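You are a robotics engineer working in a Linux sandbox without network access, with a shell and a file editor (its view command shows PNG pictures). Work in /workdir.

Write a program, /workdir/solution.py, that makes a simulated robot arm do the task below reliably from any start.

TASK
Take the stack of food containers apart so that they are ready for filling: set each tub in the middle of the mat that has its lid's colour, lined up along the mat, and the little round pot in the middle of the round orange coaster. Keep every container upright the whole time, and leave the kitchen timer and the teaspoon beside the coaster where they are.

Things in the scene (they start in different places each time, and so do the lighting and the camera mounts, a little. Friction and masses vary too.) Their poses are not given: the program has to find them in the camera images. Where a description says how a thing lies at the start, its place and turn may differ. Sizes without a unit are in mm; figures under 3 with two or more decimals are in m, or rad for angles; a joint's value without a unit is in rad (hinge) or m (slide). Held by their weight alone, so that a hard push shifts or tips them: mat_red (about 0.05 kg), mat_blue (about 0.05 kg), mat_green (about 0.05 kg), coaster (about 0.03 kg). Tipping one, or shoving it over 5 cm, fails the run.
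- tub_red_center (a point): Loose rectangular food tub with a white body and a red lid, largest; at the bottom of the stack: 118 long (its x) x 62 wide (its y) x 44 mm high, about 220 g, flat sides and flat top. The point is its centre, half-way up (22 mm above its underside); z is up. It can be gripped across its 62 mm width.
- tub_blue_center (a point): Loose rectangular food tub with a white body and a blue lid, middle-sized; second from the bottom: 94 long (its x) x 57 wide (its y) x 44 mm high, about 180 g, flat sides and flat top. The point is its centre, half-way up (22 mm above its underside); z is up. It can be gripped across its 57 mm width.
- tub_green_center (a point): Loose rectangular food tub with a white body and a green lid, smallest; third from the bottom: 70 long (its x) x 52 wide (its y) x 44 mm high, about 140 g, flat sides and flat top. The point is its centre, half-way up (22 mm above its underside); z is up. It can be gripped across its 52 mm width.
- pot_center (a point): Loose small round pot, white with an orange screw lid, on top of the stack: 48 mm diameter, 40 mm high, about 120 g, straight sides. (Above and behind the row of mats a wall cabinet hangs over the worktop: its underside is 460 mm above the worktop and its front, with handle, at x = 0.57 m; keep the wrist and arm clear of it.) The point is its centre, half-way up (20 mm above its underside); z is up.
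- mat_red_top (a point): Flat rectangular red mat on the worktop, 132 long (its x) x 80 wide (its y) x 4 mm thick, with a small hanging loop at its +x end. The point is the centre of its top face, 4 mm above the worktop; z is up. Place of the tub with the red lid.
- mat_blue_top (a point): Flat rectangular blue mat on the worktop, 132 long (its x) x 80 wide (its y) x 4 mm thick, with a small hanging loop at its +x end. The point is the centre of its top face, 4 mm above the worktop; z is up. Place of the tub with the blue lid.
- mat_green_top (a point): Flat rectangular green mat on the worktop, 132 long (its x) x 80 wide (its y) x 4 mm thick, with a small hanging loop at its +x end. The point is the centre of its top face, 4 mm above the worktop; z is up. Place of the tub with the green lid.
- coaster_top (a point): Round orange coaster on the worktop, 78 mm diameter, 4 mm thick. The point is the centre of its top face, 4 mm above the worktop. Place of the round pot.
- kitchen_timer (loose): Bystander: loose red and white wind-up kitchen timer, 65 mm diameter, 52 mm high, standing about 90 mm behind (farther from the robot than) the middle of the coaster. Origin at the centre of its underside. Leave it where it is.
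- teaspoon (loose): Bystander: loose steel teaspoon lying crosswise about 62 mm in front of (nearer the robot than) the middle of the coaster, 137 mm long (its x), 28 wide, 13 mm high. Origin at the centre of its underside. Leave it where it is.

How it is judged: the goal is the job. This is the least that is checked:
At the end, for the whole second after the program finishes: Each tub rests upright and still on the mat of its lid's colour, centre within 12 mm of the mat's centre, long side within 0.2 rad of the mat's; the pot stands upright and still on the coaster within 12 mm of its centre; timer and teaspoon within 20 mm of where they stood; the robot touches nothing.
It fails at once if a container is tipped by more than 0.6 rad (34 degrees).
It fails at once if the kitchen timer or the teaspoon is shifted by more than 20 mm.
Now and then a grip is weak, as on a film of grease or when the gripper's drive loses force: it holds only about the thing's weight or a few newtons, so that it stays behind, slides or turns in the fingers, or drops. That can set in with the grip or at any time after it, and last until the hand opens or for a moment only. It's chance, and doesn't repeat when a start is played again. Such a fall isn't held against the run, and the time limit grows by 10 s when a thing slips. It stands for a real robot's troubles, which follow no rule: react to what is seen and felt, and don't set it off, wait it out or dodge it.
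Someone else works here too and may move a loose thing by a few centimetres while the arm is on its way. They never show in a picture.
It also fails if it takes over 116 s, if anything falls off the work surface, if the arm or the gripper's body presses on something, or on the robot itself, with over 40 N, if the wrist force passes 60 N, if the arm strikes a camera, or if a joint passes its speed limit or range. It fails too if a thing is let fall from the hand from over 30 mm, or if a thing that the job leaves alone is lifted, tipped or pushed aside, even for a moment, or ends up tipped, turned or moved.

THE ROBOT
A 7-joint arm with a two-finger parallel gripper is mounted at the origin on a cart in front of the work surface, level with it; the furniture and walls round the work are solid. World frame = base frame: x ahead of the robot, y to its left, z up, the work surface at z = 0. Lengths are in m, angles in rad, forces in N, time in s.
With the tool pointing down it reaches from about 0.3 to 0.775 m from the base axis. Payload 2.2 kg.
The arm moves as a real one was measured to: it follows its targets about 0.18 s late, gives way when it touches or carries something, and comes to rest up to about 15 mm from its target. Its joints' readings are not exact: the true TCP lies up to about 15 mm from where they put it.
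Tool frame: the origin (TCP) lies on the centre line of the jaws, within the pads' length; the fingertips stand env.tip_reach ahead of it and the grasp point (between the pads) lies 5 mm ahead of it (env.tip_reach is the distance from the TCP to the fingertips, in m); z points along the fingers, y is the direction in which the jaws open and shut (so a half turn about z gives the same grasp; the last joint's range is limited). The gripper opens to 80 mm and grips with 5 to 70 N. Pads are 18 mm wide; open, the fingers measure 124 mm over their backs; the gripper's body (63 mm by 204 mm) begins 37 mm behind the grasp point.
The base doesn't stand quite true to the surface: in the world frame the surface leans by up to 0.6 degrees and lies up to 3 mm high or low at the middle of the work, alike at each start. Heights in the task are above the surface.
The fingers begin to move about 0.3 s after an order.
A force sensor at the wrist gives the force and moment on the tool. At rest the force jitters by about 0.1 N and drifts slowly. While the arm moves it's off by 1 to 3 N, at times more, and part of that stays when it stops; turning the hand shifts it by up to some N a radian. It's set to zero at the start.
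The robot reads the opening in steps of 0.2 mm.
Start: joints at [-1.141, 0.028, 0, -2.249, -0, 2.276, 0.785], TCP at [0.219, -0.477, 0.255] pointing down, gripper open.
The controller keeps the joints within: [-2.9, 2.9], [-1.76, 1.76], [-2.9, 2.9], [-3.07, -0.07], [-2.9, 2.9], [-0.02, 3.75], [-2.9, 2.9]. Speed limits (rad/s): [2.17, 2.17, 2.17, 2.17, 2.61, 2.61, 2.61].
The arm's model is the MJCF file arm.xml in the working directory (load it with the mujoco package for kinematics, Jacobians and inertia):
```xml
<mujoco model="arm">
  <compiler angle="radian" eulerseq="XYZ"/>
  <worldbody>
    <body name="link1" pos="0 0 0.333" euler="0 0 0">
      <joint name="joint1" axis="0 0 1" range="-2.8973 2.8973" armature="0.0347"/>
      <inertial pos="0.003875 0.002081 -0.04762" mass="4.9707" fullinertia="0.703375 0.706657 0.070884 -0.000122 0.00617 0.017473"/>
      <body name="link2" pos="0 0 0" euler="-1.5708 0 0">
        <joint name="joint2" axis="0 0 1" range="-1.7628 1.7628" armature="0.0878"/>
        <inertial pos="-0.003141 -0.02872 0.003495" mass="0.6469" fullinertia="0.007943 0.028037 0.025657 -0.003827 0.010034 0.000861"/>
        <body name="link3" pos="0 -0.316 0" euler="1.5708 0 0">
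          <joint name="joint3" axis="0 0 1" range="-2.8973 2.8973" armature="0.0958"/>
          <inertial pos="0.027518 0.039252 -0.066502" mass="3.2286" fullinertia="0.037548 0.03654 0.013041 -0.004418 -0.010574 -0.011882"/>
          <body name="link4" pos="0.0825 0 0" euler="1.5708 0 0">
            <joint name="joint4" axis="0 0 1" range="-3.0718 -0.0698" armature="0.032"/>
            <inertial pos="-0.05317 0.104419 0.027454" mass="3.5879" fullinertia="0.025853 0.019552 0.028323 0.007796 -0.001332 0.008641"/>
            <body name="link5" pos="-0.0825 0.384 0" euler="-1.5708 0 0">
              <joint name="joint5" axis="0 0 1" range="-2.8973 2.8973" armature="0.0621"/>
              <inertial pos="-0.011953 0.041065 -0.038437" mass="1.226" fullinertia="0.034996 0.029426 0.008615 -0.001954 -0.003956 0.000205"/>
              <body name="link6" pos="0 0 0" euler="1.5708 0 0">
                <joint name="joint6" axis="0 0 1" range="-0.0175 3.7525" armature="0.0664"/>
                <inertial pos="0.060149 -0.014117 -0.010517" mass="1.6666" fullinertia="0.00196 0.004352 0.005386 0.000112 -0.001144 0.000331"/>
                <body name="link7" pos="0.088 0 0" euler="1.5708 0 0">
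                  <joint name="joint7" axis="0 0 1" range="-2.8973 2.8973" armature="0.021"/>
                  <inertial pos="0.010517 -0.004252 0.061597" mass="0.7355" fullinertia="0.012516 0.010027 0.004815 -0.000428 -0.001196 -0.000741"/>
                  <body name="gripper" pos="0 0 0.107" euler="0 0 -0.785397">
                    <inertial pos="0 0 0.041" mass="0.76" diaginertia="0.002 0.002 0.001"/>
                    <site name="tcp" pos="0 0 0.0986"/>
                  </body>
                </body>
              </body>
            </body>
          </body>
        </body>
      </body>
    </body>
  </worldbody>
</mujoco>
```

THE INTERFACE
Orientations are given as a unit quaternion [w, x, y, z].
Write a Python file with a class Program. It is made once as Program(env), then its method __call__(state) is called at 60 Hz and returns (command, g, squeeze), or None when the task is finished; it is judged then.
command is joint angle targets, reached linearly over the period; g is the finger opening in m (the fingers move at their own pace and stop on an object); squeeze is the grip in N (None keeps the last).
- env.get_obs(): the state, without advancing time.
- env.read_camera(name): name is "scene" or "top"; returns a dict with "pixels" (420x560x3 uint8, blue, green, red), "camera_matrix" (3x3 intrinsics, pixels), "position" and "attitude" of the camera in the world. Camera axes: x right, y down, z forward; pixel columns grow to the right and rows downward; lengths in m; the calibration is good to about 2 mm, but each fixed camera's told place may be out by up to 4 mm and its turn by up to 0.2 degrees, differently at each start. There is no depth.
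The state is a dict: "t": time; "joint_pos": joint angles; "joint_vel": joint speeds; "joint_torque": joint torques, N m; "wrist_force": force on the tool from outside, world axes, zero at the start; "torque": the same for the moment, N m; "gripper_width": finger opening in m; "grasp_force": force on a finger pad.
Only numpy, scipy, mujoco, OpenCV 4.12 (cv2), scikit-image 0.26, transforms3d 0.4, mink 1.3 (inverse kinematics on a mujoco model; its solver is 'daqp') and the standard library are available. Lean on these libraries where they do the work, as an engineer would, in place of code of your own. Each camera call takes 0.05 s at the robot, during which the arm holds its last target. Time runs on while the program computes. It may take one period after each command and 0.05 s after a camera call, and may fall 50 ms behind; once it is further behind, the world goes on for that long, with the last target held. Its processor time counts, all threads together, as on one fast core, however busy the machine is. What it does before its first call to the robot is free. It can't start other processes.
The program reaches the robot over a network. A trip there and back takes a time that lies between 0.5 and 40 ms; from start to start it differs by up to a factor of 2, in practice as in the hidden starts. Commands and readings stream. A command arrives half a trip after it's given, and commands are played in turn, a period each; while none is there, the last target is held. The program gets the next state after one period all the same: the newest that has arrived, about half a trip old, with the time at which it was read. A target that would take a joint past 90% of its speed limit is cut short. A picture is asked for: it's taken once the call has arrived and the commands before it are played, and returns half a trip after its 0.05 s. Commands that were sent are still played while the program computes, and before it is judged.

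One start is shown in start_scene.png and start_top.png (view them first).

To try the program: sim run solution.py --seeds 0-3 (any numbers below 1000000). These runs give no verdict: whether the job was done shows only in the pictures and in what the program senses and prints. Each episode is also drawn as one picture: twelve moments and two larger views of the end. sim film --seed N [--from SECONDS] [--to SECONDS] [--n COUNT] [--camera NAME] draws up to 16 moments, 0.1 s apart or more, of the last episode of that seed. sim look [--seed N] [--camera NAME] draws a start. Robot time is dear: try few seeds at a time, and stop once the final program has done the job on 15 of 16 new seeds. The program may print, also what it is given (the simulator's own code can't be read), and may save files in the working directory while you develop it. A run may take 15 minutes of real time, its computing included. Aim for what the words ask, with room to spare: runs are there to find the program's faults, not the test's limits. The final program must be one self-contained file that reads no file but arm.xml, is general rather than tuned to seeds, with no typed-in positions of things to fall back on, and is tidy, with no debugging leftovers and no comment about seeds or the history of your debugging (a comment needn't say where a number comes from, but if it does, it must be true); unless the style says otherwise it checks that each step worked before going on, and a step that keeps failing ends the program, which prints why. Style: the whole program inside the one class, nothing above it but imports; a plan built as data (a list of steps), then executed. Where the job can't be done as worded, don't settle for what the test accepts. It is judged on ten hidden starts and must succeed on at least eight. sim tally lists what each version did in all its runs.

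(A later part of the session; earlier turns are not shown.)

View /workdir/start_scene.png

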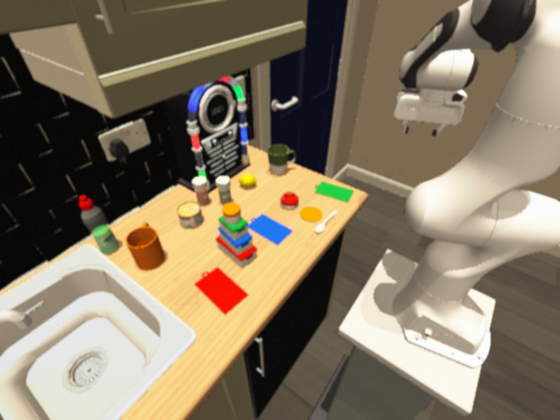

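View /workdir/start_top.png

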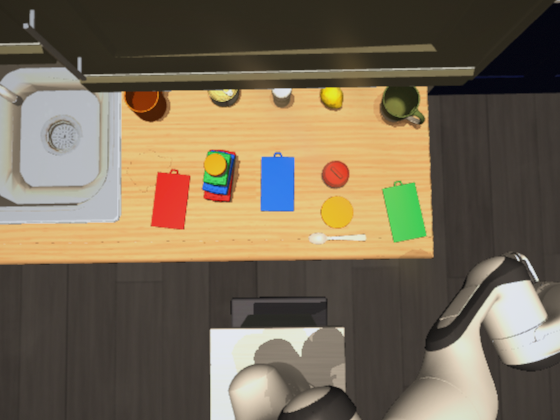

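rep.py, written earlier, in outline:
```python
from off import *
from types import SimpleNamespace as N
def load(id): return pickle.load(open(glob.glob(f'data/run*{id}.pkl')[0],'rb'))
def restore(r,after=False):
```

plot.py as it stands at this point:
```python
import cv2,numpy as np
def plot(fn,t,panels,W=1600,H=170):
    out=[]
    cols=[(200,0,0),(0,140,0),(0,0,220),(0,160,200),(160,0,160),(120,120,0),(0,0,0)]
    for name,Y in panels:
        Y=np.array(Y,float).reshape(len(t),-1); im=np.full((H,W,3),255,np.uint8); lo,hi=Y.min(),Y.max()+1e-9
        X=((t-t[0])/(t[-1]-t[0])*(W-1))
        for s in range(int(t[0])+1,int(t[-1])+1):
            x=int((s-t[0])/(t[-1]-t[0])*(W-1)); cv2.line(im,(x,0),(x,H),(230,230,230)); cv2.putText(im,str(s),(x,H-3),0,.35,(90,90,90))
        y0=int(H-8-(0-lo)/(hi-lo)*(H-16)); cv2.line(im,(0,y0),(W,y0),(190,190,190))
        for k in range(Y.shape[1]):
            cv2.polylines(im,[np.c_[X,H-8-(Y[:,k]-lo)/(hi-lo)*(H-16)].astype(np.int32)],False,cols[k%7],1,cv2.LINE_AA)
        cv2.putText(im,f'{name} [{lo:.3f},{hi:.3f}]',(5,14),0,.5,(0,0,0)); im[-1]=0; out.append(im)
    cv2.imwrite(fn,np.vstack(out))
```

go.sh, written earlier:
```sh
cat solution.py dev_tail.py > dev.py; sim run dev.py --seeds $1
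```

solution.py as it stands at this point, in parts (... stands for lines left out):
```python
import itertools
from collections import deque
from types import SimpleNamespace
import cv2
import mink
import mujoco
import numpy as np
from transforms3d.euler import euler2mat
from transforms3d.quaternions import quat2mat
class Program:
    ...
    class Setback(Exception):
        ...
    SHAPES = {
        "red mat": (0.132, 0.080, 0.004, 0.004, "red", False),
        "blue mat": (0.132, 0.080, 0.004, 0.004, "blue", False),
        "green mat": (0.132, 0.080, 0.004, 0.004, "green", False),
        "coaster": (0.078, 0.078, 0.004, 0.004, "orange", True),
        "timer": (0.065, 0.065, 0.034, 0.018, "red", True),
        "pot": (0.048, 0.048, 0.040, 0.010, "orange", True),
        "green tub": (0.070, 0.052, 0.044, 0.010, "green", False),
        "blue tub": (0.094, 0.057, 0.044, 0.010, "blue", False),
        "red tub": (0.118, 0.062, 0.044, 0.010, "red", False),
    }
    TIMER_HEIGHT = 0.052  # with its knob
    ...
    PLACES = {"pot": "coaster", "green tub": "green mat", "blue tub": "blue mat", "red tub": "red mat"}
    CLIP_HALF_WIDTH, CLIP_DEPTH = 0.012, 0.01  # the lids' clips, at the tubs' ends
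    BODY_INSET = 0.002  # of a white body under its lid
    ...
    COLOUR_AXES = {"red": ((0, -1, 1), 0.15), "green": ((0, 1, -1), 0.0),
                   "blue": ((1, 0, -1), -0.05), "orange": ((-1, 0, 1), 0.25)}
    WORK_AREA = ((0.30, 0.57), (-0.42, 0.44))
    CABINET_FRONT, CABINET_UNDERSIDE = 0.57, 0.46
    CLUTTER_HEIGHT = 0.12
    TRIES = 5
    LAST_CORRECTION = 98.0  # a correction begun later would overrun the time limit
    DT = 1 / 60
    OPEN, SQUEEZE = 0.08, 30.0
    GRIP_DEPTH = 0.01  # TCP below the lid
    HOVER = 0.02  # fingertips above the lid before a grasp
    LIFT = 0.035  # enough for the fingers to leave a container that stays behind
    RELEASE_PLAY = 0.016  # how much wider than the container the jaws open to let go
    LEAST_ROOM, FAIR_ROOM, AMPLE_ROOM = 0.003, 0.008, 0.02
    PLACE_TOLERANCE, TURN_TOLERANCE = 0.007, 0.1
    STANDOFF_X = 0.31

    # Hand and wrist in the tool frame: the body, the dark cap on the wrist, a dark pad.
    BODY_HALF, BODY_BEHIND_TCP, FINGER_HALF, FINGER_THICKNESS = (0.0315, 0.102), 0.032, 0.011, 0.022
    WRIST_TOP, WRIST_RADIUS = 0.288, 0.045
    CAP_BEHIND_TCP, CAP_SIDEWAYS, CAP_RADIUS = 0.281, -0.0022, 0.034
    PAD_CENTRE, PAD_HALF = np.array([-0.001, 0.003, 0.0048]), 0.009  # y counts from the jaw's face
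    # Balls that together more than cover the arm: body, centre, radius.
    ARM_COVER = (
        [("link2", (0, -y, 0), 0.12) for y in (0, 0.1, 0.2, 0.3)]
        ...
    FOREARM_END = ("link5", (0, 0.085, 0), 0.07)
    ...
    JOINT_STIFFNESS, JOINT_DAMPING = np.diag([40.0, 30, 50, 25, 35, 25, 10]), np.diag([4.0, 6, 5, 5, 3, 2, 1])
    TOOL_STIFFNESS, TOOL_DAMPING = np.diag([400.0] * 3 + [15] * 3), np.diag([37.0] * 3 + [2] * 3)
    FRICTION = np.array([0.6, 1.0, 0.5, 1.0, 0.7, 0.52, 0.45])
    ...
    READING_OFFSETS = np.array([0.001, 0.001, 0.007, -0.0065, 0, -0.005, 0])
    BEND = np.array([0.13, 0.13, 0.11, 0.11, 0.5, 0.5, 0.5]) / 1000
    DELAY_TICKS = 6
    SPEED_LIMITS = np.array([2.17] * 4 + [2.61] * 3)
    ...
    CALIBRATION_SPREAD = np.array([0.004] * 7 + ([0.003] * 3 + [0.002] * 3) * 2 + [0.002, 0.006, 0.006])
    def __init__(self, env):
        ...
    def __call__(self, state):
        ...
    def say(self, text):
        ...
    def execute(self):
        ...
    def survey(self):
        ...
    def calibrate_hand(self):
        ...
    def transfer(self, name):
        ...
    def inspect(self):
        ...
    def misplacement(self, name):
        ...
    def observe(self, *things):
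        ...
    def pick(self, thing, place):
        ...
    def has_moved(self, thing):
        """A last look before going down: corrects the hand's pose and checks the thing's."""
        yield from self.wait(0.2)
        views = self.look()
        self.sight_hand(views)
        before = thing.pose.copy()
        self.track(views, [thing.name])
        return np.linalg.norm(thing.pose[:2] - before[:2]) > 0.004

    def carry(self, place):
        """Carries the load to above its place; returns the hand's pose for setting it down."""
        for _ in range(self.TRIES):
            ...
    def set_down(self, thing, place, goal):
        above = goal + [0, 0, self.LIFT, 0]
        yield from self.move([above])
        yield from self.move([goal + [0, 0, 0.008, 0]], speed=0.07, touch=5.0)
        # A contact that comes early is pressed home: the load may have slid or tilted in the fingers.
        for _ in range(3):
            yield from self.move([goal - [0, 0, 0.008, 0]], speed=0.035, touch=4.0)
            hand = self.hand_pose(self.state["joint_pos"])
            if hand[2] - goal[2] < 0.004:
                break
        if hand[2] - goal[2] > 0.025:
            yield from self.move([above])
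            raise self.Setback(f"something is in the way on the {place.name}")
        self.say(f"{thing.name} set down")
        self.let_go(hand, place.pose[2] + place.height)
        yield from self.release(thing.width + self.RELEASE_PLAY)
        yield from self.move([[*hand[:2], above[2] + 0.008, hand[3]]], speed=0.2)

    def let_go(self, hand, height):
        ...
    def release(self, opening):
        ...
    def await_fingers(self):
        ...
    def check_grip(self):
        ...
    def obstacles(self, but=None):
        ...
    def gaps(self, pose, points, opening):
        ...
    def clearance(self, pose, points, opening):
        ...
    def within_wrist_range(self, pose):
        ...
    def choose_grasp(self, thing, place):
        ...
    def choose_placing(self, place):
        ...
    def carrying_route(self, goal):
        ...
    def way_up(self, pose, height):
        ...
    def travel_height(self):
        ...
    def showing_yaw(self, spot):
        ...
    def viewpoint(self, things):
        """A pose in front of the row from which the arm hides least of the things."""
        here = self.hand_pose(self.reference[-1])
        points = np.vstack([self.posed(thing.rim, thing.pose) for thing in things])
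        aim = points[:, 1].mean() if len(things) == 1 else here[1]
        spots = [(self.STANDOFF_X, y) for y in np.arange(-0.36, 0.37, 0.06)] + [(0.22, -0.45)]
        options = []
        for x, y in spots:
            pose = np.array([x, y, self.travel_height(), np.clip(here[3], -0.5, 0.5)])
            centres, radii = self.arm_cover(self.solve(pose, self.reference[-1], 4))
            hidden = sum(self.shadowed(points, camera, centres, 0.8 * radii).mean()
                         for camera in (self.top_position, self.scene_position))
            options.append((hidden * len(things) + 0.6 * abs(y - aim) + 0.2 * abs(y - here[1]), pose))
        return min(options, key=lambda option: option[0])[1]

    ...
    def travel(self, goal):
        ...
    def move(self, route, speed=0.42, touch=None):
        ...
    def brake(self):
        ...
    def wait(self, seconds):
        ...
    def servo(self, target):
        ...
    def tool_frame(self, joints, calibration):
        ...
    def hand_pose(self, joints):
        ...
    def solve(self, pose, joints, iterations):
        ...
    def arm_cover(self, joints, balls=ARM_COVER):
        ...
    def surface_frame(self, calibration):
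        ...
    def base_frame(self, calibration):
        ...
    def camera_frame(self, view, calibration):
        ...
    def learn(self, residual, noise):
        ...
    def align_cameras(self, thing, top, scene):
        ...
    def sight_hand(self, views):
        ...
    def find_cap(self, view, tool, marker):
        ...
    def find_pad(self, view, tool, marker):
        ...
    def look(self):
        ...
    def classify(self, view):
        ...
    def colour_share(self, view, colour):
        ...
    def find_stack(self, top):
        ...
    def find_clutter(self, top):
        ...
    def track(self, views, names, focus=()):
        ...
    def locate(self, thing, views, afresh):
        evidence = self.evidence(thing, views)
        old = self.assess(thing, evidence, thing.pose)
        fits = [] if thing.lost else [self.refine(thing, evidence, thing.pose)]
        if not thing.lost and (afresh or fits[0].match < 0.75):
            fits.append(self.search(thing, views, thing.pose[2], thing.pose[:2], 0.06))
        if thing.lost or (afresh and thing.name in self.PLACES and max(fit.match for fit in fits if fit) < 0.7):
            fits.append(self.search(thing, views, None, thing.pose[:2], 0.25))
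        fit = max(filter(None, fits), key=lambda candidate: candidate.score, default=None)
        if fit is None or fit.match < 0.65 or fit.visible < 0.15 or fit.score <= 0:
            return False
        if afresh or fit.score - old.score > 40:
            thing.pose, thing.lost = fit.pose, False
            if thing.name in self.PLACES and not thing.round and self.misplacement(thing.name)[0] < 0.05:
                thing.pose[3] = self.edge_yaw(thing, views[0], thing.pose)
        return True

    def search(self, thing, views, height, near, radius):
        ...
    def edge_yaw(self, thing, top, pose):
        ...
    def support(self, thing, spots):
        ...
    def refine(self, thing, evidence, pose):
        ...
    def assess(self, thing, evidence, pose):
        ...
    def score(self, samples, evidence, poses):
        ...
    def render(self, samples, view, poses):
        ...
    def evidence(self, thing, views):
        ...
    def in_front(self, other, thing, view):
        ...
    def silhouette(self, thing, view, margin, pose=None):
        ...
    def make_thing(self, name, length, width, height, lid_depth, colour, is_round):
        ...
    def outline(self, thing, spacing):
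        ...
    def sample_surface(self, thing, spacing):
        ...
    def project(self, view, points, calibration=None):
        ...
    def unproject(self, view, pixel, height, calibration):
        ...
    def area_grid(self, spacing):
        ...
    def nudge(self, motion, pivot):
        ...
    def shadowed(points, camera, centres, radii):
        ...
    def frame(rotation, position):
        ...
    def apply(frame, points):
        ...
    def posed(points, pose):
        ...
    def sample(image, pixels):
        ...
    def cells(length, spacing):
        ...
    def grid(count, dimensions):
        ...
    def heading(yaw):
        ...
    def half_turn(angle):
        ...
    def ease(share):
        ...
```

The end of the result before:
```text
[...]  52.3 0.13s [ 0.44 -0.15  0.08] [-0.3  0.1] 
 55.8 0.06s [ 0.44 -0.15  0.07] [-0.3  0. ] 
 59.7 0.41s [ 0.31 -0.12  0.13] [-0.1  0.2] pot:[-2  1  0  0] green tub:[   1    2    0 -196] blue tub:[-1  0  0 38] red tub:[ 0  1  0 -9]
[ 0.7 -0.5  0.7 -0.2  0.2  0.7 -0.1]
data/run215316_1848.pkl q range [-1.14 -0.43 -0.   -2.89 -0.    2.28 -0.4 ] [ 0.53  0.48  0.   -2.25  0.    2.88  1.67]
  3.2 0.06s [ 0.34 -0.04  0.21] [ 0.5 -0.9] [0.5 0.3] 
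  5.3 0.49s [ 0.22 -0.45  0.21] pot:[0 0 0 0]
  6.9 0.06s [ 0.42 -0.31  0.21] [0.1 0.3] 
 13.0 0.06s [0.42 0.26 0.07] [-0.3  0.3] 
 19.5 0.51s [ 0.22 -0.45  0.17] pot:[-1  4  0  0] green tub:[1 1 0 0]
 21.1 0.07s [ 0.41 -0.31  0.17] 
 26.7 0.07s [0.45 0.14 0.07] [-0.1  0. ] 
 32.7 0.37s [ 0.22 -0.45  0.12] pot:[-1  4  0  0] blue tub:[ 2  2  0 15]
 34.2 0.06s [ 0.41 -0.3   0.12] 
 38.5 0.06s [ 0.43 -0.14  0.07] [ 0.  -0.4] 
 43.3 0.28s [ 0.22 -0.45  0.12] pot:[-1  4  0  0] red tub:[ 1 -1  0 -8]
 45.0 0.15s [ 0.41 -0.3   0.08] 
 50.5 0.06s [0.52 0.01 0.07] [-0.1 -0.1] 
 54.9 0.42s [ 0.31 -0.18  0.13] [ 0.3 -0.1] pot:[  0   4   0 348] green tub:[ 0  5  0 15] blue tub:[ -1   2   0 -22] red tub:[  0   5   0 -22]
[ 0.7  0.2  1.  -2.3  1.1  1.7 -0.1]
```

```bash
cd /workdir; python - <<'E'
s=open('solution.py').read()
def rep(a,b):
    global s
    assert s.count(a)==1,(a,s.count(a)); s=s.replace(a,b)
rep("spots = [(self.STANDOFF_X, y) for y in np.arange(-0.36, 0.37, 0.06)] + [(0.22, -0.45)]","spots = [(self.STANDOFF_X + max(0, 0.025 - abs(y) / 5), y) for y in np.arange(-0.36, 0.37, 0.06)]\n        spots.append(self.ASIDE)")
rep("    STANDOFF_X = 0.31\n","    STANDOFF_X, ASIDE = 0.31, (0.22, -0.45)  # where the hand waits while the cameras look\n")
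open('solution.py','w').write(s)
E
mkdir -p old; mv data/run* old/; sh go.sh 13,37,21,23
```

```text
seed 13: ran (55.42 s, 2.25 s of it while the program computed)
  peaks (forces smoothed over 0.04 s; joint_speed as a share of its limit): {'wrist_N': 10.67, 'joint_speed': 0.61}; upsets: ['mat_red was moved 32 mm at 1.7 s']
  printed:
    id 215734_2121
    [  4.2 s] the red mat is not where it was
    [  9.7 s] picked pot at [ 0.542 -0.225  0.132  0.   ] w=47.4 f=29.9 along=0.2
    [ 14.4 s] pot set down
    [ 14.4 s]   contact-goal [-0.  -0.4  0.8  1.5]
    [ 23.4 s] picked green tub at [ 0.542 -0.228  0.088 -1.309] w=51.9 f=30.0 along=0.0
    [ 26.6 s] green tub set down
    [ 26.6 s]   contact-goal [-0.2  0.1  1.5 -1.1]
    [ 34.4 s] picked blue tub at [ 0.543 -0.231  0.044 -1.23 ] w=56.9 f=30.0 along=18.7
    [ 38.5 s] blue tub set down
    [ 38.5 s]   contact-goal [-0.2  0.8  1.1 -1. ]
    [ 47.1 s] picked red tub at [ 0.541 -0.227  0.    -1.326] w=61.8 f=30.0 along=23.7
    [ 51.2 s] red tub set down
    [ 51.2 s]   contact-goal [ 0.1  0.3  2.3 -1.1]
    [ 53.6 s] pot off by 1.7 mm, 0.00 rad; green tub off by 1.2 mm, 0.01 rad; blue tub off by 1.2 mm, 0.01 rad; red tub off by 1.9 mm, 0.03 rad
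    [ 53.6 s] done: every container is in its place
seed 37: ran (50.62 s, 1.48 s of it while the program computed)
  peaks (forces smoothed over 0.04 s; joint_speed as a share of its limit): {'wrist_N': 7.52, 'joint_speed': 0.6}
  printed:
    id 215734_2123
    [  8.1 s] picked pot at [ 0.48  -0.184  0.132  0.   ] w=47.4 f=30.0 along=-0.1
    [ 12.1 s] pot set down
    [ 12.1 s]   contact-goal [-0.1  0.5  2.8 -1.2]
    [ 18.8 s] picked green tub at [ 0.477 -0.183  0.088  0.029] w=51.9 f=29.8 along=-0.2
    [ 21.7 s] green tub set down
    [ 21.7 s]   contact-goal [-0.1  0.5 -0.5 -0.6]
    [ 28.5 s] picked blue tub at [ 0.481 -0.184  0.044  0.038] w=56.9 f=29.9 along=0.1
    [ 32.2 s] blue tub set down
    [ 32.2 s]   contact-goal [-0.5  0.2  3.4  0.9]
    [ 40.0 s] picked red tub at [ 0.476 -0.186  0.     0.071] w=61.9 f=29.9 along=-0.0
    [ 45.0 s] red tub set down
    [ 45.0 s]   contact-goal [-0.4  0.3  0.3 -0. ]
    [ 48.9 s] pot off by 1.2 mm, 0.00 rad; green tub off by 1.3 mm, 0.02 rad; blue tub off by 1.6 mm, 0.00 rad; red tub off by 1.3 mm, 0.02 rad
    [ 48.9 s] done: every container is in its place
seed 21: ran (76.97 s, 2.78 s of it while the program computed)
  peaks (forces smoothed over 0.04 s; joint_speed as a share of its limit): {'wrist_N': 12.56, 'joint_speed': 0.63}
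  printed:
    id 215734_2124
    [  9.2 s] picked pot at [0.363 0.32  0.132 0.   ] w=47.4 f=30.0 along=0.2
    [ 14.2 s] pot set down
    [ 14.2 s]   contact-goal [-0.2 -0.   0.   0.4]
    [ 23.0 s] picked green tub at [ 0.361  0.317  0.088 -1.537] w=51.9 f=29.9 along=-0.2
    [ 25.8 s] green tub set down
    [ 25.8 s]   contact-goal [ 0.2 -0.4 -0.1  2.7]
    [ 32.8 s]   contact-goal [-29.4 132.4  69.1   8.7]
    [ 33.0 s] transfer blue tub: it slipped out of the fingers
    [ 38.7 s] picked blue tub at [ 0.36   0.316  0.044 -1.481] w=56.9 f=29.9 along=-0.0
    [ 43.5 s] blue tub set down
    [ 43.5 s]   contact-goal [-0.1  0.2  0.3 -0.8]
    [ 53.3 s] picked red tub at [ 0.359  0.316  0.    -1.472] w=61.8 f=30.0 along=-0.3
    [ 57.9 s] red tub set down
    [ 57.9 s]   contact-goal [-0.2  0.4  0.2 -1.5]
    [ 61.7 s] pot off by 1.7 mm, 0.00 rad; green tub off by 3.0 mm, 1.54 rad; blue tub off by 3.7 mm, 0.01 rad; red tub off by 4.2 mm, 0.01 rad
    [ 68.0 s] picked green tub at [ 0.394  0.183  0.004 -1.524] w=51.9 f=29.8 along=0.0
    [ 71.7 s] green tub set down
    [ 71.7 s]   contact-goal [ 0.  -0.2  0.  -1.8]
    [ 75.1 s] pot off by 1.7 mm, 0.00 rad; green tub off by 1.6 mm, 0.03 rad; blue tub off by 3.7 mm, 0.01 rad; red tub off by 5.3 mm, 0.00 rad
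    [ 75.1 s] done: every container is in its place
seed 23: ran (69.95 s, 2.74 s of it while the program computed)
  peaks (forces smoothed over 0.04 s; joint_speed as a share of its limit): {'wrist_N': 9.87, 'joint_speed': 0.62}; upsets: ['mat_red was moved 27 mm at 2.3 s']
  printed:
    id 215734_2126
    [  4.4 s] the red mat is not where it was
    [  8.9 s] picked pot at [ 0.46  -0.282  0.132  0.   ] w=47.4 f=29.9 along=0.1
    [ 13.7 s] pot set down
    [ 13.7 s]   contact-goal [ 0.7  0.  -1.4  1. ]
    [ 22.4 s] picked green tub at [ 0.463 -0.28   0.088  0.   ] w=51.9 f=29.8 along=-0.2
    [ 25.2 s] green tub set down
    [ 25.2 s]   contact-goal [ 0.   0.2 -0.5 -0.4]
    [ 32.2 s] picked blue tub at [ 0.465 -0.282  0.044 -0.064] w=56.9 f=29.9 along=0.3
    [ 36.5 s] blue tub set down
    [ 36.5 s]   contact-goal [-0.1 -0.4  0.2  1.1]
    [ 44.5 s] picked red tub at [ 0.465 -0.28   0.     0.031] w=61.9 f=29.9 along=-0.0
    [ 48.6 s] red tub set down
    [ 48.6 s]   contact-goal [ 0.   0.4 -0.9  0.7]
    [ 51.3 s] pot off by 1.9 mm, 0.00 rad; green tub off by 2.4 mm, 0.84 rad; blue tub off by 0.3 mm, 0.01 rad; red tub off by 1.2 mm, 0.01 rad
    [ 56.8 s]   contact-goal [ -23.1 -222.5   28.6  949.4]
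    [ 57.0 s] transfer green tub: it slipped out of the fingers
    [ 63.1 s] picked green tub at [ 0.498 -0.174  0.004  0.769] w=51.9 f=29.8 along=-0.3
    [ 65.9 s] green tub set down
    [ 65.9 s]   contact-goal [ 0.5 -0.3 -0.2  2.7]
    [ 68.3 s] pot off by 1.8 mm, 0.00 rad; green tub off by 0.6 mm, 0.01 rad; blue tub off by 0.3 mm, 0.05 rad; red tub off by 1.2 mm, 0.01 rad
    [ 68.3 s] done: every container is in its place
seed 13 drawn, picture: /workdir/pics/film_20_13.png
seed 21 drawn, picture: /workdir/pics/film_20_21.png
seed 23 drawn, picture: /workdir/pics/film_20_23.png
seed 37 drawn, picture: /workdir/pics/film_20_37.png
4 run
```

View /workdir/pics/film_20_13.png

```bash
cd /workdir; cat > lg.py <<'E'
from rep import *
from plot import plot
rec,log=load(sys.argv[1]);a,b=map(float,sys.argv[2:4]);P,V=restore(rec[-1]);log=[l for l in log if a<l[0]['t']<b]
t=np.array([l[0]['t'] for l in log]);H=np.array([P.hand_pose(l[0]['joint_pos']) for l in log]);R=np.array([P.hand_pose(l[3]) for l in log])
plot('pics/P.png',t,[('xy',H[:,:2]),('z',np.c_[H[:,2],R[:,2]]),('err',(H-R)[:,:3]),('F',np.clip([l[0]['wrist_force'] for l in log],-10,10)),('w',[l[0]['gripper_width'] for l in log]),('gf',[l[0]['grasp_force'] for l in log])])
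E
python lg.py 2124 29 47
```

View /workdir/pics/P.png

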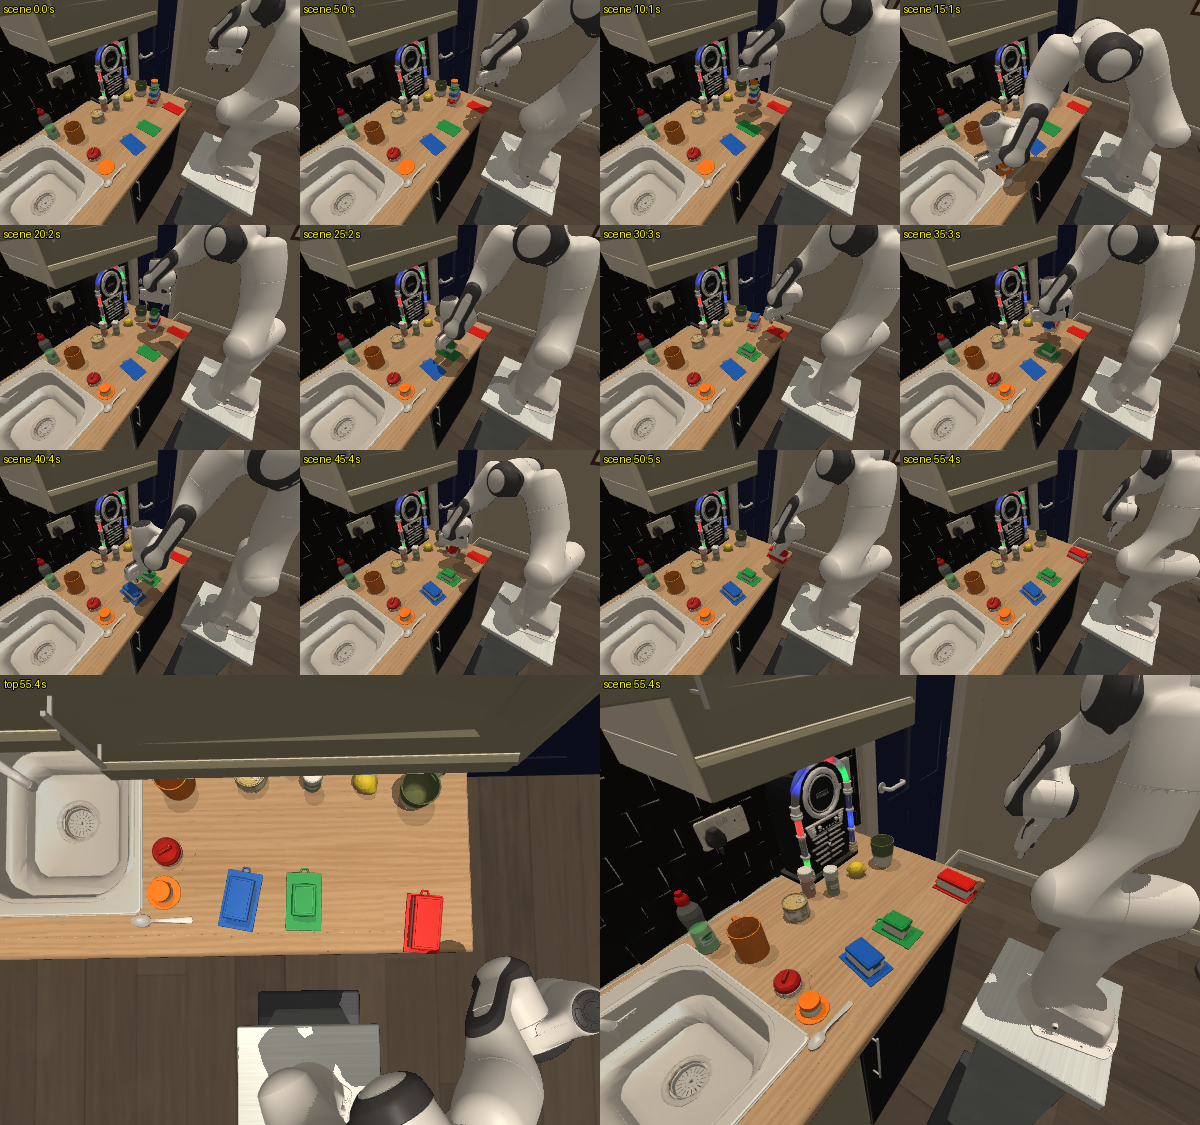

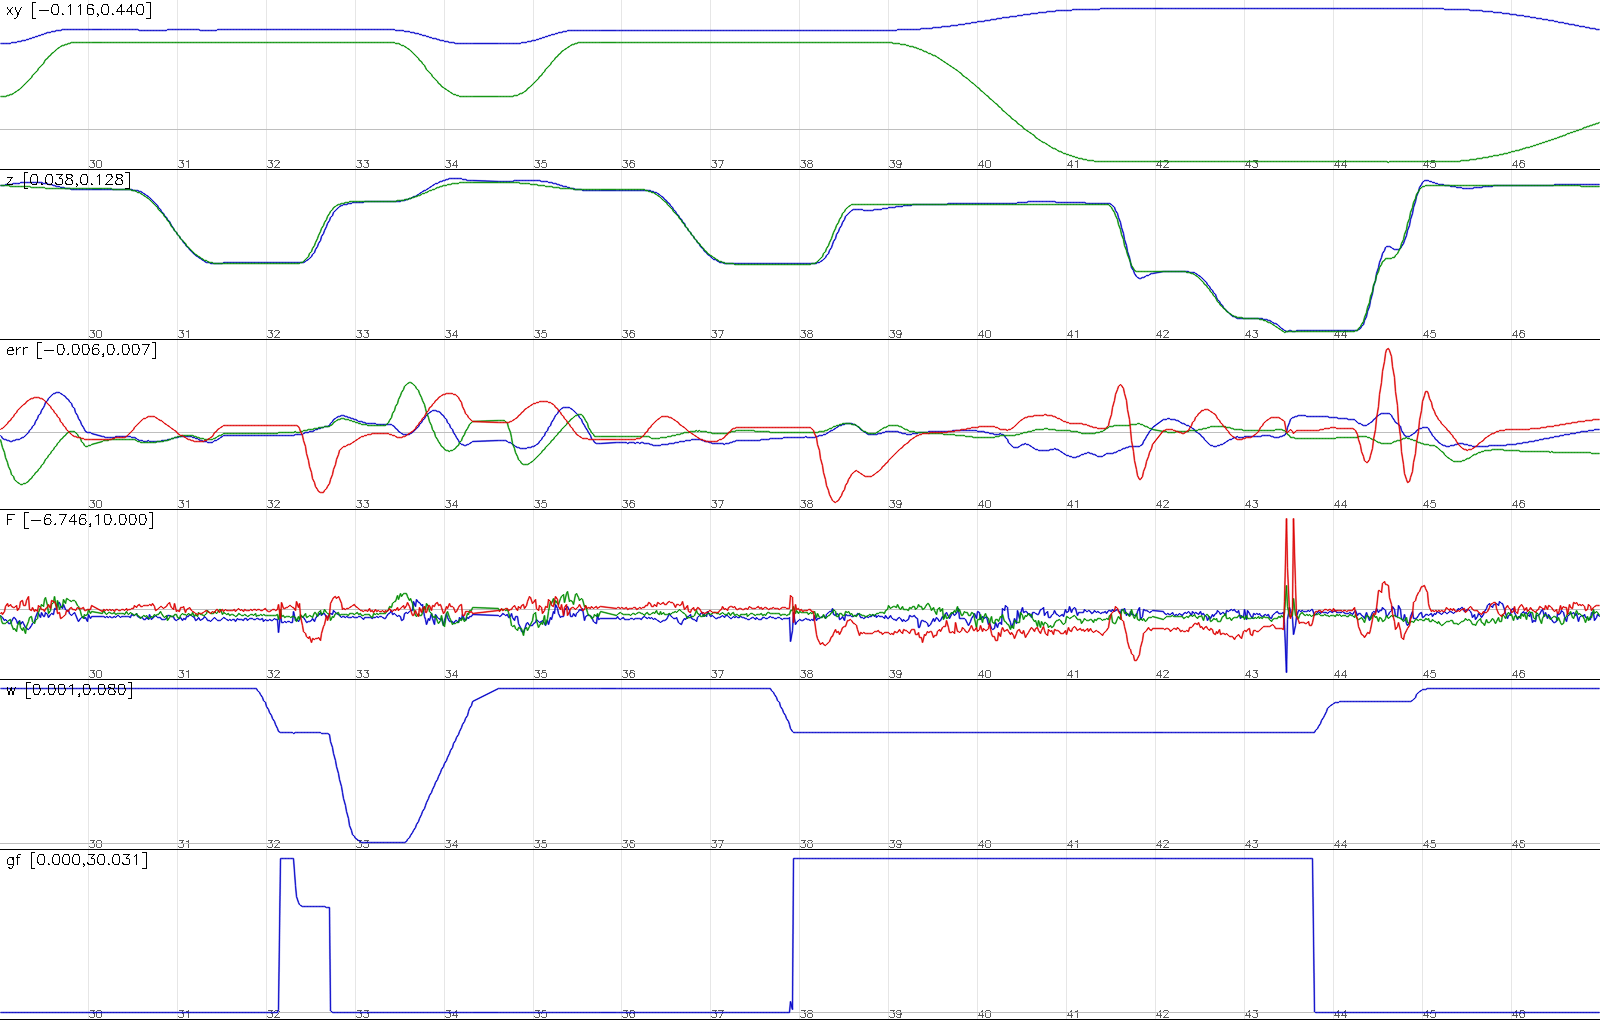

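```bash
cd /workdir; cat > stress.py <<'E'
from rep import *
import io,contextlib
def job(f):
  rng=np.random.default_rng(0);out=[]
  rec,log=pickle.load(open(f,'rb'))
  for r in rec:
    if r.get('only') and len(r['only'])==1:
        P,V=restore(r);n=r['only'][0];t=P.things[n];true=t.pose.copy();E=[];a=P.assess(t,P.evidence(t,V),true)
        grp=[m for m in P.PLACES if np.linalg.norm(P.things[m].pose[:2]-true[:2])<.03] if n in P.PLACES else [n]
        for k in range(8):
            d=np.r_[.025*P.heading(k*np.pi/4),0,0]
            for m,(p,l) in r['poses'].items(): P.things[m].pose=p+d*(m in grp)
            with contextlib.redirect_stdout(io.StringIO()): P.track(V,[n])
            E.append(np.linalg.norm(t.pose[:2]-true[:2])*1e3)
        out.append('%s %-9s %s vis %.2f match %.2f score %4.0f %s'%(f[-8:-4],n,true[:2].round(2),a.visible,a.match,a.score,np.round(E).astype(int)))
  return out
from multiprocessing import Pool
with Pool(4) as p:
    for o in p.map(job,sorted(glob.glob('data/run*.pkl')+glob.glob('old/run*.pkl'))): print('\n'.join(o))
E
OMP_NUM_THREADS=1 python stress.py
```

```text
2121 pot       [ 0.54 -0.22] vis 0.28 match 0.84 score  117 [1 1 1 1 1 1 1 1]
2121 coaster   [0.46 0.32] vis 0.21 match 0.96 score  288 [1 1 1 1 1 1 1 1]
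2121 green tub [ 0.54 -0.23] vis 0.26 match 0.83 score  175 [1 1 1 1 1 1 1 1]
2121 green mat [0.43 0.  ] vis 0.15 match 0.86 score  281 [25 25 25 25 25 25 25 25]
2121 blue tub  [ 0.54 -0.23] vis 0.24 match 0.84 score  217 [3 3 3 3 3 2 3 3]
2121 blue mat  [0.44 0.15] vis 0.13 match 0.93 score  325 [25 25 25 25 25 25 25 25]
2121 red tub   [ 0.54 -0.23] vis 0.25 match 0.81 score  268 [2 2 2 2 2 2 2 2]
2121 red mat   [ 0.38 -0.26] vis 0.19 match 0.91 score  348 [3 2 2 3 2 2 2 2]
2123 pot       [ 0.48 -0.18] vis 0.34 match 0.83 score  135 [1 1 1 1 1 1 1 1]
2123 coaster   [ 0.44 -0.29] vis 0.09 match 0.96 score   85 [25 25 25 25 25 25 25 25]
2123 green tub [ 0.48 -0.18] vis 0.27 match 0.79 score  175 [2 1 2 1 2 1 2 1]
2123 green mat [ 0.5  -0.04] vis 0.14 match 0.86 score  236 [25 25 25 25 25 25 25 25]
2123 blue tub  [ 0.48 -0.18] vis 0.25 match 0.74 score  175 [3 2 2 2 2 2 3 2]
2123 blue mat  [0.5  0.15] vis 0.10 match 0.88 score  206 [25 25 25 25 25 25 25 25]
2123 red tub   [ 0.48 -0.19] vis 0.29 match 0.77 score  285 [1 1 1 1 1 1 1 1]
2123 red mat   [0.4  0.31] vis 0.07 match 0.85 score  161 [25 25 25 25 25 25 25 25]
2124 pot       [0.36 0.32] vis 0.48 match 0.86 score  312 [1 1 1 1 1 1 1 1]
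2124 coaster   [ 0.44 -0.31] vis 0.12 match 0.93 score   99 [25 25 25 25 25 25 25 25]
2124 green tub [0.36 0.32] vis 0.38 match 0.82 score  379 [1 1 1 1 1 1 1 1]
2124 green mat [0.39 0.18] vis 0.21 match 0.87 score  424 [0 0 1 0 0 0 0 0]
2124 blue tub  [0.36 0.32] vis 0.37 match 0.83 score  515 [1 0 1 0 1 0 1 0]
2124 blue tub  [0.36 0.32] vis 0.38 match 0.83 score  526 [1 0 0 0 1 1 1 0]
2124 blue mat  [ 0.44 -0.12] vis 0.10 match 0.83 score  148 [25 25 25 25 25 25 25 25]
2124 red tub   [0.36 0.32] vis 0.41 match 0.84 score  721 [1 1 1 1 1 1 1 1]
2124 red mat   [0.45 0.02] vis 0.08 match 0.78 score  101 [25 25 25 25 25 25 25 25]
2124 green tub [0.39 0.18] vis 0.37 match 0.87 score   70 [1 0 0 0 1 0 0 0]
2124 green mat [0.39 0.18] vis 0.15 match 0.87 score  320 [2 2 2 2 2 2 2 2]
2126 pot       [ 0.46 -0.28] vis 0.31 match 0.82 score  122 [1 0 1 0 1 0 1 0]
2126 coaster   [0.45 0.31] vis 0.19 match 0.97 score  266 [1 2 2 2 1 2 1 2]
2126 green tub [ 0.46 -0.28] vis 0.25 match 0.87 score  206 [2 2 2 2 2 2 2 2]
2126 green mat [ 0.5  -0.18] vis 0.18 match 0.87 score  299 [2 2 2 2 2 2 2 2]
2126 blue tub  [ 0.46 -0.28] vis 0.24 match 0.84 score  234 [4 4 4 4 4 3 4 4]
2126 blue mat  [0.41 0.16] vis 0.11 match 0.93 score  263 [25 25 25 25 25 25 25 25]
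2126 red tub   [ 0.47 -0.28] vis 0.28 match 0.80 score  314 [1 0 0 0 1 0 0 0]
2126 red mat   [0.52 0.05] vis 0.08 match 0.90 score  154 [25 25 25 25 25 25 25 25]
2126 green tub [ 0.5  -0.18] vis 0.20 match 0.79 score   61 [1 1 1 1 1 1 1 1]
2126 green tub [ 0.5  -0.17] vis 0.20 match 0.80 score   65 [1 1 1 1 1 2 1 2]
2126 green mat [ 0.5  -0.18] vis 0.15 match 0.86 score  238 [25 25 25 25 25 25 25 25]
1843 pot       [0.46 0.3 ] vis 0.50 match 0.85 score  329 [1 1 1 1 1 1 1 1]
1843 coaster   [ 0.44 -0.29] vis 0.12 match 0.97 score  121 [25 25 25 25 25 25 25 25]
1843 green tub [0.46 0.3 ] vis 0.45 match 0.83 score  472 [1 1 1 1 1 1 1 1]
1843 green mat [0.52 0.16] vis 0.15 match 0.85 score  296 [25 25 25 25 25 25 25 25]
1843 blue tub  [0.45 0.3 ] vis 0.35 match 0.88 score  562 [2 2 2 2 2 2 2 2]
1843 blue mat  [ 0.48 -0.01] vis 0.11 match 0.86 score  192 [25 25 25 25 25 25 25 25]
1843 red tub   [0.45 0.3 ] vis 0.37 match 0.86 score  694 [1 1 1 1 1 1 1 1]
1843 red mat   [ 0.44 -0.15] vis 0.08 match 0.90 score  144 [25 25 25 25 25 25 25 25]
1843 green tub [0.52 0.17] vis 0.42 match 0.81 score   28 [2 2 2 2 2 3 2 3]
1843 green mat [0.52 0.16] vis 0.15 match 0.86 score  290 [25 25 25 25 25 25 25 25]
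1844 pot       [0.53 0.01] vis 0.41 match 0.82 score  170 [1 1 1 1 1 1 1 1]
1844 coaster   [0.45 0.28] vis 0.18 match 0.94 score  229 [0 0 1 0 0 0 1 0]
1844 green tub [0.52 0.01] vis 0.37 match 0.79 score  244 [2 2 2 2 2 2 2 2]
1844 green mat [ 0.41 -0.29] vis 0.17 match 0.85 score  246 [5 4 4 4 4 4 4 4]
1844 blue tub  [0.52 0.01] vis 0.29 match 0.87 score  327 [2 2 3 2 3 2 2 2]
1844 blue mat  [ 0.44 -0.08] vis 0.10 match 0.83 score  151 [25 25 25 25 25 25 25 25]
1844 red tub   [0.52 0.02] vis 0.31 match 0.82 score  382 [2 2 2 3 3 2 2 2]
1844 red mat   [0.45 0.13] vis 0.08 match 0.80 score  117 [25 25 25 25 25 25 25 25]
1845 pot       [ 0.43 -0.3 ] vis 0.31 match 0.79 score  108 [2 1 2 1 1 2 1 2]
1845 coaster   [0.43 0.15] vis 0.17 match 0.94 score  184 [0 0 0 0 0 0 0 0]
1845 green tub [ 0.43 -0.3 ] vis 0.24 match 0.84 score  184 [1 2 1 2 1 1 2 2]
1845 green mat [ 0.44 -0.15] vis 0.18 match 0.87 score  295 [1 2 1 2 2 2 2 2]
1845 blue tub  [ 0.43 -0.3 ] vis 0.23 match 0.82 score  216 [3 3 3 3 3 2 2 3]
1845 blue mat  [0.43 0.3 ] vis 0.10 match 0.91 score  260 [25 25 25 25 25 25 25 25]
1845 red tub   [ 0.44 -0.3 ] vis 0.30 match 0.78 score  316 [1 2 1 2 2 2 2 2]
1845 red mat   [0.44 0.01] vis 0.09 match 0.84 score  145 [25 25 25 25 25 25 25 25]
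1845 green tub [ 0.44 -0.15] vis 0.18 match 0.72 score   54 [2 2 2 2 2 2 2 2]
1845 green mat [ 0.44 -0.15] vis 0.18 match 0.87 score  302 [1 2 1 2 2 1 2 1]
1848 pot       [ 0.41 -0.31] vis 0.31 match 0.75 score   95 [1 1 1 1 1 2 1 2]
1848 coaster   [0.42 0.26] vis 0.17 match 0.93 score  207 [1 1 1 1 1 1 1 1]
1848 green tub [ 0.41 -0.31] vis 0.29 match 0.83 score  225 [1 1 1 1 1 1 1 1]
1848 green mat [0.45 0.14] vis 0.14 match 0.84 score  270 [25 25 25 25 25 25 25 25]
1848 blue tub  [ 0.41 -0.3 ] vis 0.25 match 0.77 score  203 [5 5 6 5 5 5 5 5]
1848 blue mat  [ 0.42 -0.14] vis 0.12 match 0.82 score  179 [25 25 25 25 25 25 25 25]
1848 red tub   [ 0.41 -0.3 ] vis 0.29 match 0.70 score  223 [2 2 2 2 2 2 2 2]
1848 red mat   [0.52 0.01] vis 0.07 match 0.81 score  105 [25 25 25 25 25 25 25 25]
```

```bash
cd /workdir; python - <<'E'
s=open('solution.py').read()
def rep(a,b):
    global s
    assert s.count(a)==1,(a,s.count(a)); s=s.replace(a,b)
rep("fit.match < 0.65 or fit.visible < 0.15 or fit.score <= 0","fit.match < 0.62 or fit.score <= 0")
rep('''        before = thing.pose.copy()
        self.track(views, [thing.name])
        return np.linalg.norm(thing.pose[:2] - before[:2]) > 0.004
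''','''        before = thing.pose.copy()
        self.track(views, [thing.name])
        moved = np.linalg.norm(thing.pose[:2] - before[:2]) > 0.008
        if not moved:
            thing.pose = before  # measured with a clearer view
        return moved
''')
rep("hand[2] - goal[2] > 0.025","hand[2] - goal[2] > 0.027")
open('solution.py','w').write(s)
E
OMP_NUM_THREADS=1 python stress.py | grep -E "mat|coaster" | grep -v -E "tub|pot"
cat > onmat.py <<'E'
from rep import *
import io,contextlib
def job(f):
  out=[];rng=np.random.default_rng(1)
  for r in pickle.load(open(f,'rb'))[0]:
    if len(r.get('focus',[]))==4:
      P,V=restore(r,True);o=f[-8:-4]
      for n in P.PLACES:
        t=P.things[n];P.locate(t,V,True);true=t.pose.copy();a=[P.assess(t,P.evidence(t,v),true) for v in([V[0]],[V[1]],V)]
        t.lost=True;t.pose=true+np.r_[rng.uniform(-.08,.08,2),0,1];ok=P.locate(t,V,True);e=t.pose-true
        o+=' | %s y%5.2f sc %4.0f %4.0f m %.2f lost:%s %.0f %.2f'%(n[:3],true[1],a[0].score,a[1].score,a[2].match,'ok' if ok else 'NO',np.linalg.norm(e[:3])*1e3,0 if t.round else P.half_turn(e[3]));t.pose=true;t.lost=False
      out.append(o)
  return out
from multiprocessing import Pool
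with Pool(4) as p:
    for o in p.map(job,sorted(glob.glob('data/run*.pkl')+glob.glob('old/run*.pkl'))): print('\n'.join(o))
E
OMP_NUM_THREADS=1 python onmat.py
```

```text
2121 coaster   [0.46 0.32] vis 0.21 match 0.96 score  288 [1 1 1 1 1 1 1 1]
2121 green mat [0.43 0.  ] vis 0.15 match 0.86 score  281 [2 3 3 3 2 2 3 2]
2121 blue mat  [0.44 0.15] vis 0.13 match 0.93 score  325 [2 1 1 1 1 1 1 1]
2121 red mat   [ 0.38 -0.26] vis 0.19 match 0.91 score  348 [3 2 2 3 2 2 2 2]
2123 coaster   [ 0.44 -0.29] vis 0.09 match 0.96 score   85 [ 4  3 25  4  4  4  4  3]
2123 green mat [ 0.5  -0.04] vis 0.14 match 0.86 score  236 [3 3 2 3 2 2 3 3]
2123 blue mat  [0.5  0.15] vis 0.10 match 0.88 score  206 [2 2 3 2 3 2 2 2]
2123 red mat   [0.4  0.31] vis 0.07 match 0.85 score  161 [1 1 1 1 1 1 1 1]
2124 coaster   [ 0.44 -0.31] vis 0.12 match 0.93 score   99 [2 2 2 1 2 2 1 2]
2124 green mat [0.39 0.18] vis 0.21 match 0.87 score  424 [0 0 1 0 0 0 0 0]
2124 blue mat  [ 0.44 -0.12] vis 0.10 match 0.83 score  148 [4 4 4 4 4 4 4 4]
2124 red mat   [0.45 0.02] vis 0.08 match 0.78 score  101 [3 3 3 3 3 3 3 3]
2124 green mat [0.39 0.18] vis 0.15 match 0.87 score  320 [2 2 2 2 2 2 2 2]
2126 coaster   [0.45 0.31] vis 0.19 match 0.97 score  266 [1 2 2 2 1 2 1 2]
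2126 green mat [ 0.5  -0.18] vis 0.18 match 0.87 score  299 [2 2 2 2 2 2 2 2]
2126 blue mat  [0.41 0.16] vis 0.11 match 0.93 score  263 [2 1 2 1 1 2 2 1]
2126 red mat   [0.52 0.05] vis 0.08 match 0.90 score  154 [0 1 1 0 0 0 1 0]
2126 green mat [ 0.5  -0.18] vis 0.15 match 0.86 score  238 [2 2 2 2 2 2 2 2]
1843 coaster   [ 0.44 -0.29] vis 0.12 match 0.97 score  121 [4 4 4 4 5 4 4 5]
1843 green mat [0.52 0.16] vis 0.15 match 0.85 score  296 [2 2 2 2 2 2 2 2]
1843 blue mat  [ 0.48 -0.01] vis 0.11 match 0.86 score  192 [3 3 4 4 4 3 4 3]
1843 red mat   [ 0.44 -0.15] vis 0.08 match 0.90 score  144 [1 1 1 1 1 1 0 1]
1843 green mat [0.52 0.16] vis 0.15 match 0.86 score  290 [3 4 4 3 3 3 3 4]
1844 coaster   [0.45 0.28] vis 0.18 match 0.94 score  229 [0 0 1 0 0 0 1 0]
1844 green mat [ 0.41 -0.29] vis 0.17 match 0.85 score  246 [5 4 4 4 4 4 4 4]
1844 blue mat  [ 0.44 -0.08] vis 0.10 match 0.83 score  151 [4 4 4 4 4 4 4 4]
1844 red mat   [0.45 0.13] vis 0.08 match 0.80 score  117 [2 2 2 2 2 2 2 2]
1845 coaster   [0.43 0.15] vis 0.17 match 0.94 score  184 [0 0 0 0 0 0 0 0]
1845 green mat [ 0.44 -0.15] vis 0.18 match 0.87 score  295 [1 2 1 2 2 2 2 2]
1845 blue mat  [0.43 0.3 ] vis 0.10 match 0.91 score  260 [1 1 1 1 1 1 1 1]
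1845 red mat   [0.44 0.01] vis 0.09 match 0.84 score  145 [2 2 2 2 2 2 2 2]
1845 green mat [ 0.44 -0.15] vis 0.18 match 0.87 score  302 [1 2 1 2 2 1 2 1]
1848 coaster   [0.42 0.26] vis 0.17 match 0.93 score  207 [1 1 1 1 1 1 1 1]
1848 green mat [0.45 0.14] vis 0.14 match 0.84 score  270 [2 2 2 2 2 2 2 2]
1848 blue mat  [ 0.42 -0.14] vis 0.12 match 0.82 score  179 [4 4 4 4 4 4 4 4]
1848 red mat   [0.52 0.01] vis 0.07 match 0.81 score  105 [2 2 3 2 2 3 2 2]
2121 | pot y 0.33 sc   -8  100 m 0.82 lost:ok 0 0.00 | gre y 0.01 sc  -12  147 m 0.89 lost:ok 0 -0.00 | blu y 0.15 sc  -47  138 m 0.90 lost:ok 0 0.00 | red y-0.26 sc  -24  331 m 0.85 lost:ok 0 0.00
2123 | pot y-0.29 sc   -4   90 m 0.82 lost:ok 0 0.00 | gre y-0.04 sc  -27  116 m 0.87 lost:ok 0 0.00 | blu y 0.15 sc  -69  107 m 0.89 lost:ok 0 0.00 | red y 0.31 sc  -35  209 m 0.84 lost:ok 0 0.00
2124 | pot y-0.31 sc  -16   69 m 0.82 lost:ok 0 0.00 | gre y 0.18 sc  -42  118 m 0.88 lost:ok 0 0.00 | blu y-0.11 sc  -43  173 m 0.90 lost:ok 0 0.00 | red y 0.02 sc  -12  272 m 0.89 lost:ok 0 -0.00
2124 | pot y-0.31 sc  -16   84 m 0.80 lost:ok 0 0.00 | gre y 0.18 sc  -45   88 m 0.87 lost:ok 0 -0.00 | blu y-0.12 sc  -43  173 m 0.90 lost:ok 0 -0.00 | red y 0.02 sc   -3  271 m 0.89 lost:ok 1 0.00
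2126 | pot y 0.31 sc    0  115 m 0.83 lost:ok 0 0.00 | gre y-0.18 sc   14  145 m 0.89 lost:ok 0 0.00 | blu y 0.16 sc  -54  220 m 0.92 lost:ok 0 0.00 | red y 0.05 sc  -47  329 m 0.90 lost:ok 0 0.00
2126 | pot y 0.31 sc   -0  116 m 0.83 lost:ok 0 0.00 | gre y-0.18 sc  -33  173 m 0.87 lost:ok 0 0.00 | blu y 0.16 sc  -52  207 m 0.92 lost:ok 0 0.00 | red y 0.05 sc  -44  326 m 0.90 lost:ok 0 0.00
1843 | pot y-0.28 sc   -5   93 m 0.81 lost:ok 0 0.00 | gre y 0.17 sc  -36   66 m 0.86 lost:ok 0 -0.00 | blu y-0.01 sc  -29  226 m 0.92 lost:ok 0 0.00 | red y-0.15 sc  -69  306 m 0.87 lost:ok 0 -0.00
1843 | pot y-0.28 sc   -5   93 m 0.81 lost:ok 0 0.00 | gre y 0.17 sc  -43   79 m 0.86 lost:ok 0 0.00 | blu y-0.01 sc  -29  226 m 0.92 lost:ok 0 0.00 | red y-0.15 sc  -59  309 m 0.87 lost:ok 0 0.00
1844 | pot y 0.29 sc  -14   93 m 0.83 lost:ok 0 0.00 | gre y-0.29 sc    3  184 m 0.89 lost:ok 0 0.00 | blu y-0.07 sc  -31  192 m 0.91 lost:ok 0 0.00 | red y 0.13 sc  -74  278 m 0.87 lost:ok 0 0.00
1845 | pot y 0.15 sc  -21   76 m 0.84 lost:ok 0 0.00 | gre y-0.15 sc  -48  128 m 0.86 lost:ok 0 0.00 | blu y 0.30 sc   -9   26 m 0.89 lost:ok 0 0.00 | red y 0.01 sc  -10  300 m 0.89 lost:ok 0 0.00
1845 | pot y 0.15 sc  -22   77 m 0.84 lost:ok 0 0.00 | gre y-0.15 sc  -49  138 m 0.86 lost:ok 0 0.00 | blu y 0.30 sc   -8   24 m 0.89 lost:ok 0 0.00 | red y 0.01 sc  -10  295 m 0.89 lost:ok 0 0.00
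1848 | pot y 0.26 sc  -16   74 m 0.82 lost:ok 0 0.00 | gre y 0.15 sc  -48   90 m 0.86 lost:ok 0 0.00 | blu y-0.14 sc  -61  232 m 0.91 lost:ok 0 0.00 | red y 0.01 sc  -29  289 m 0.87 lost:ok 0 -0.00
```

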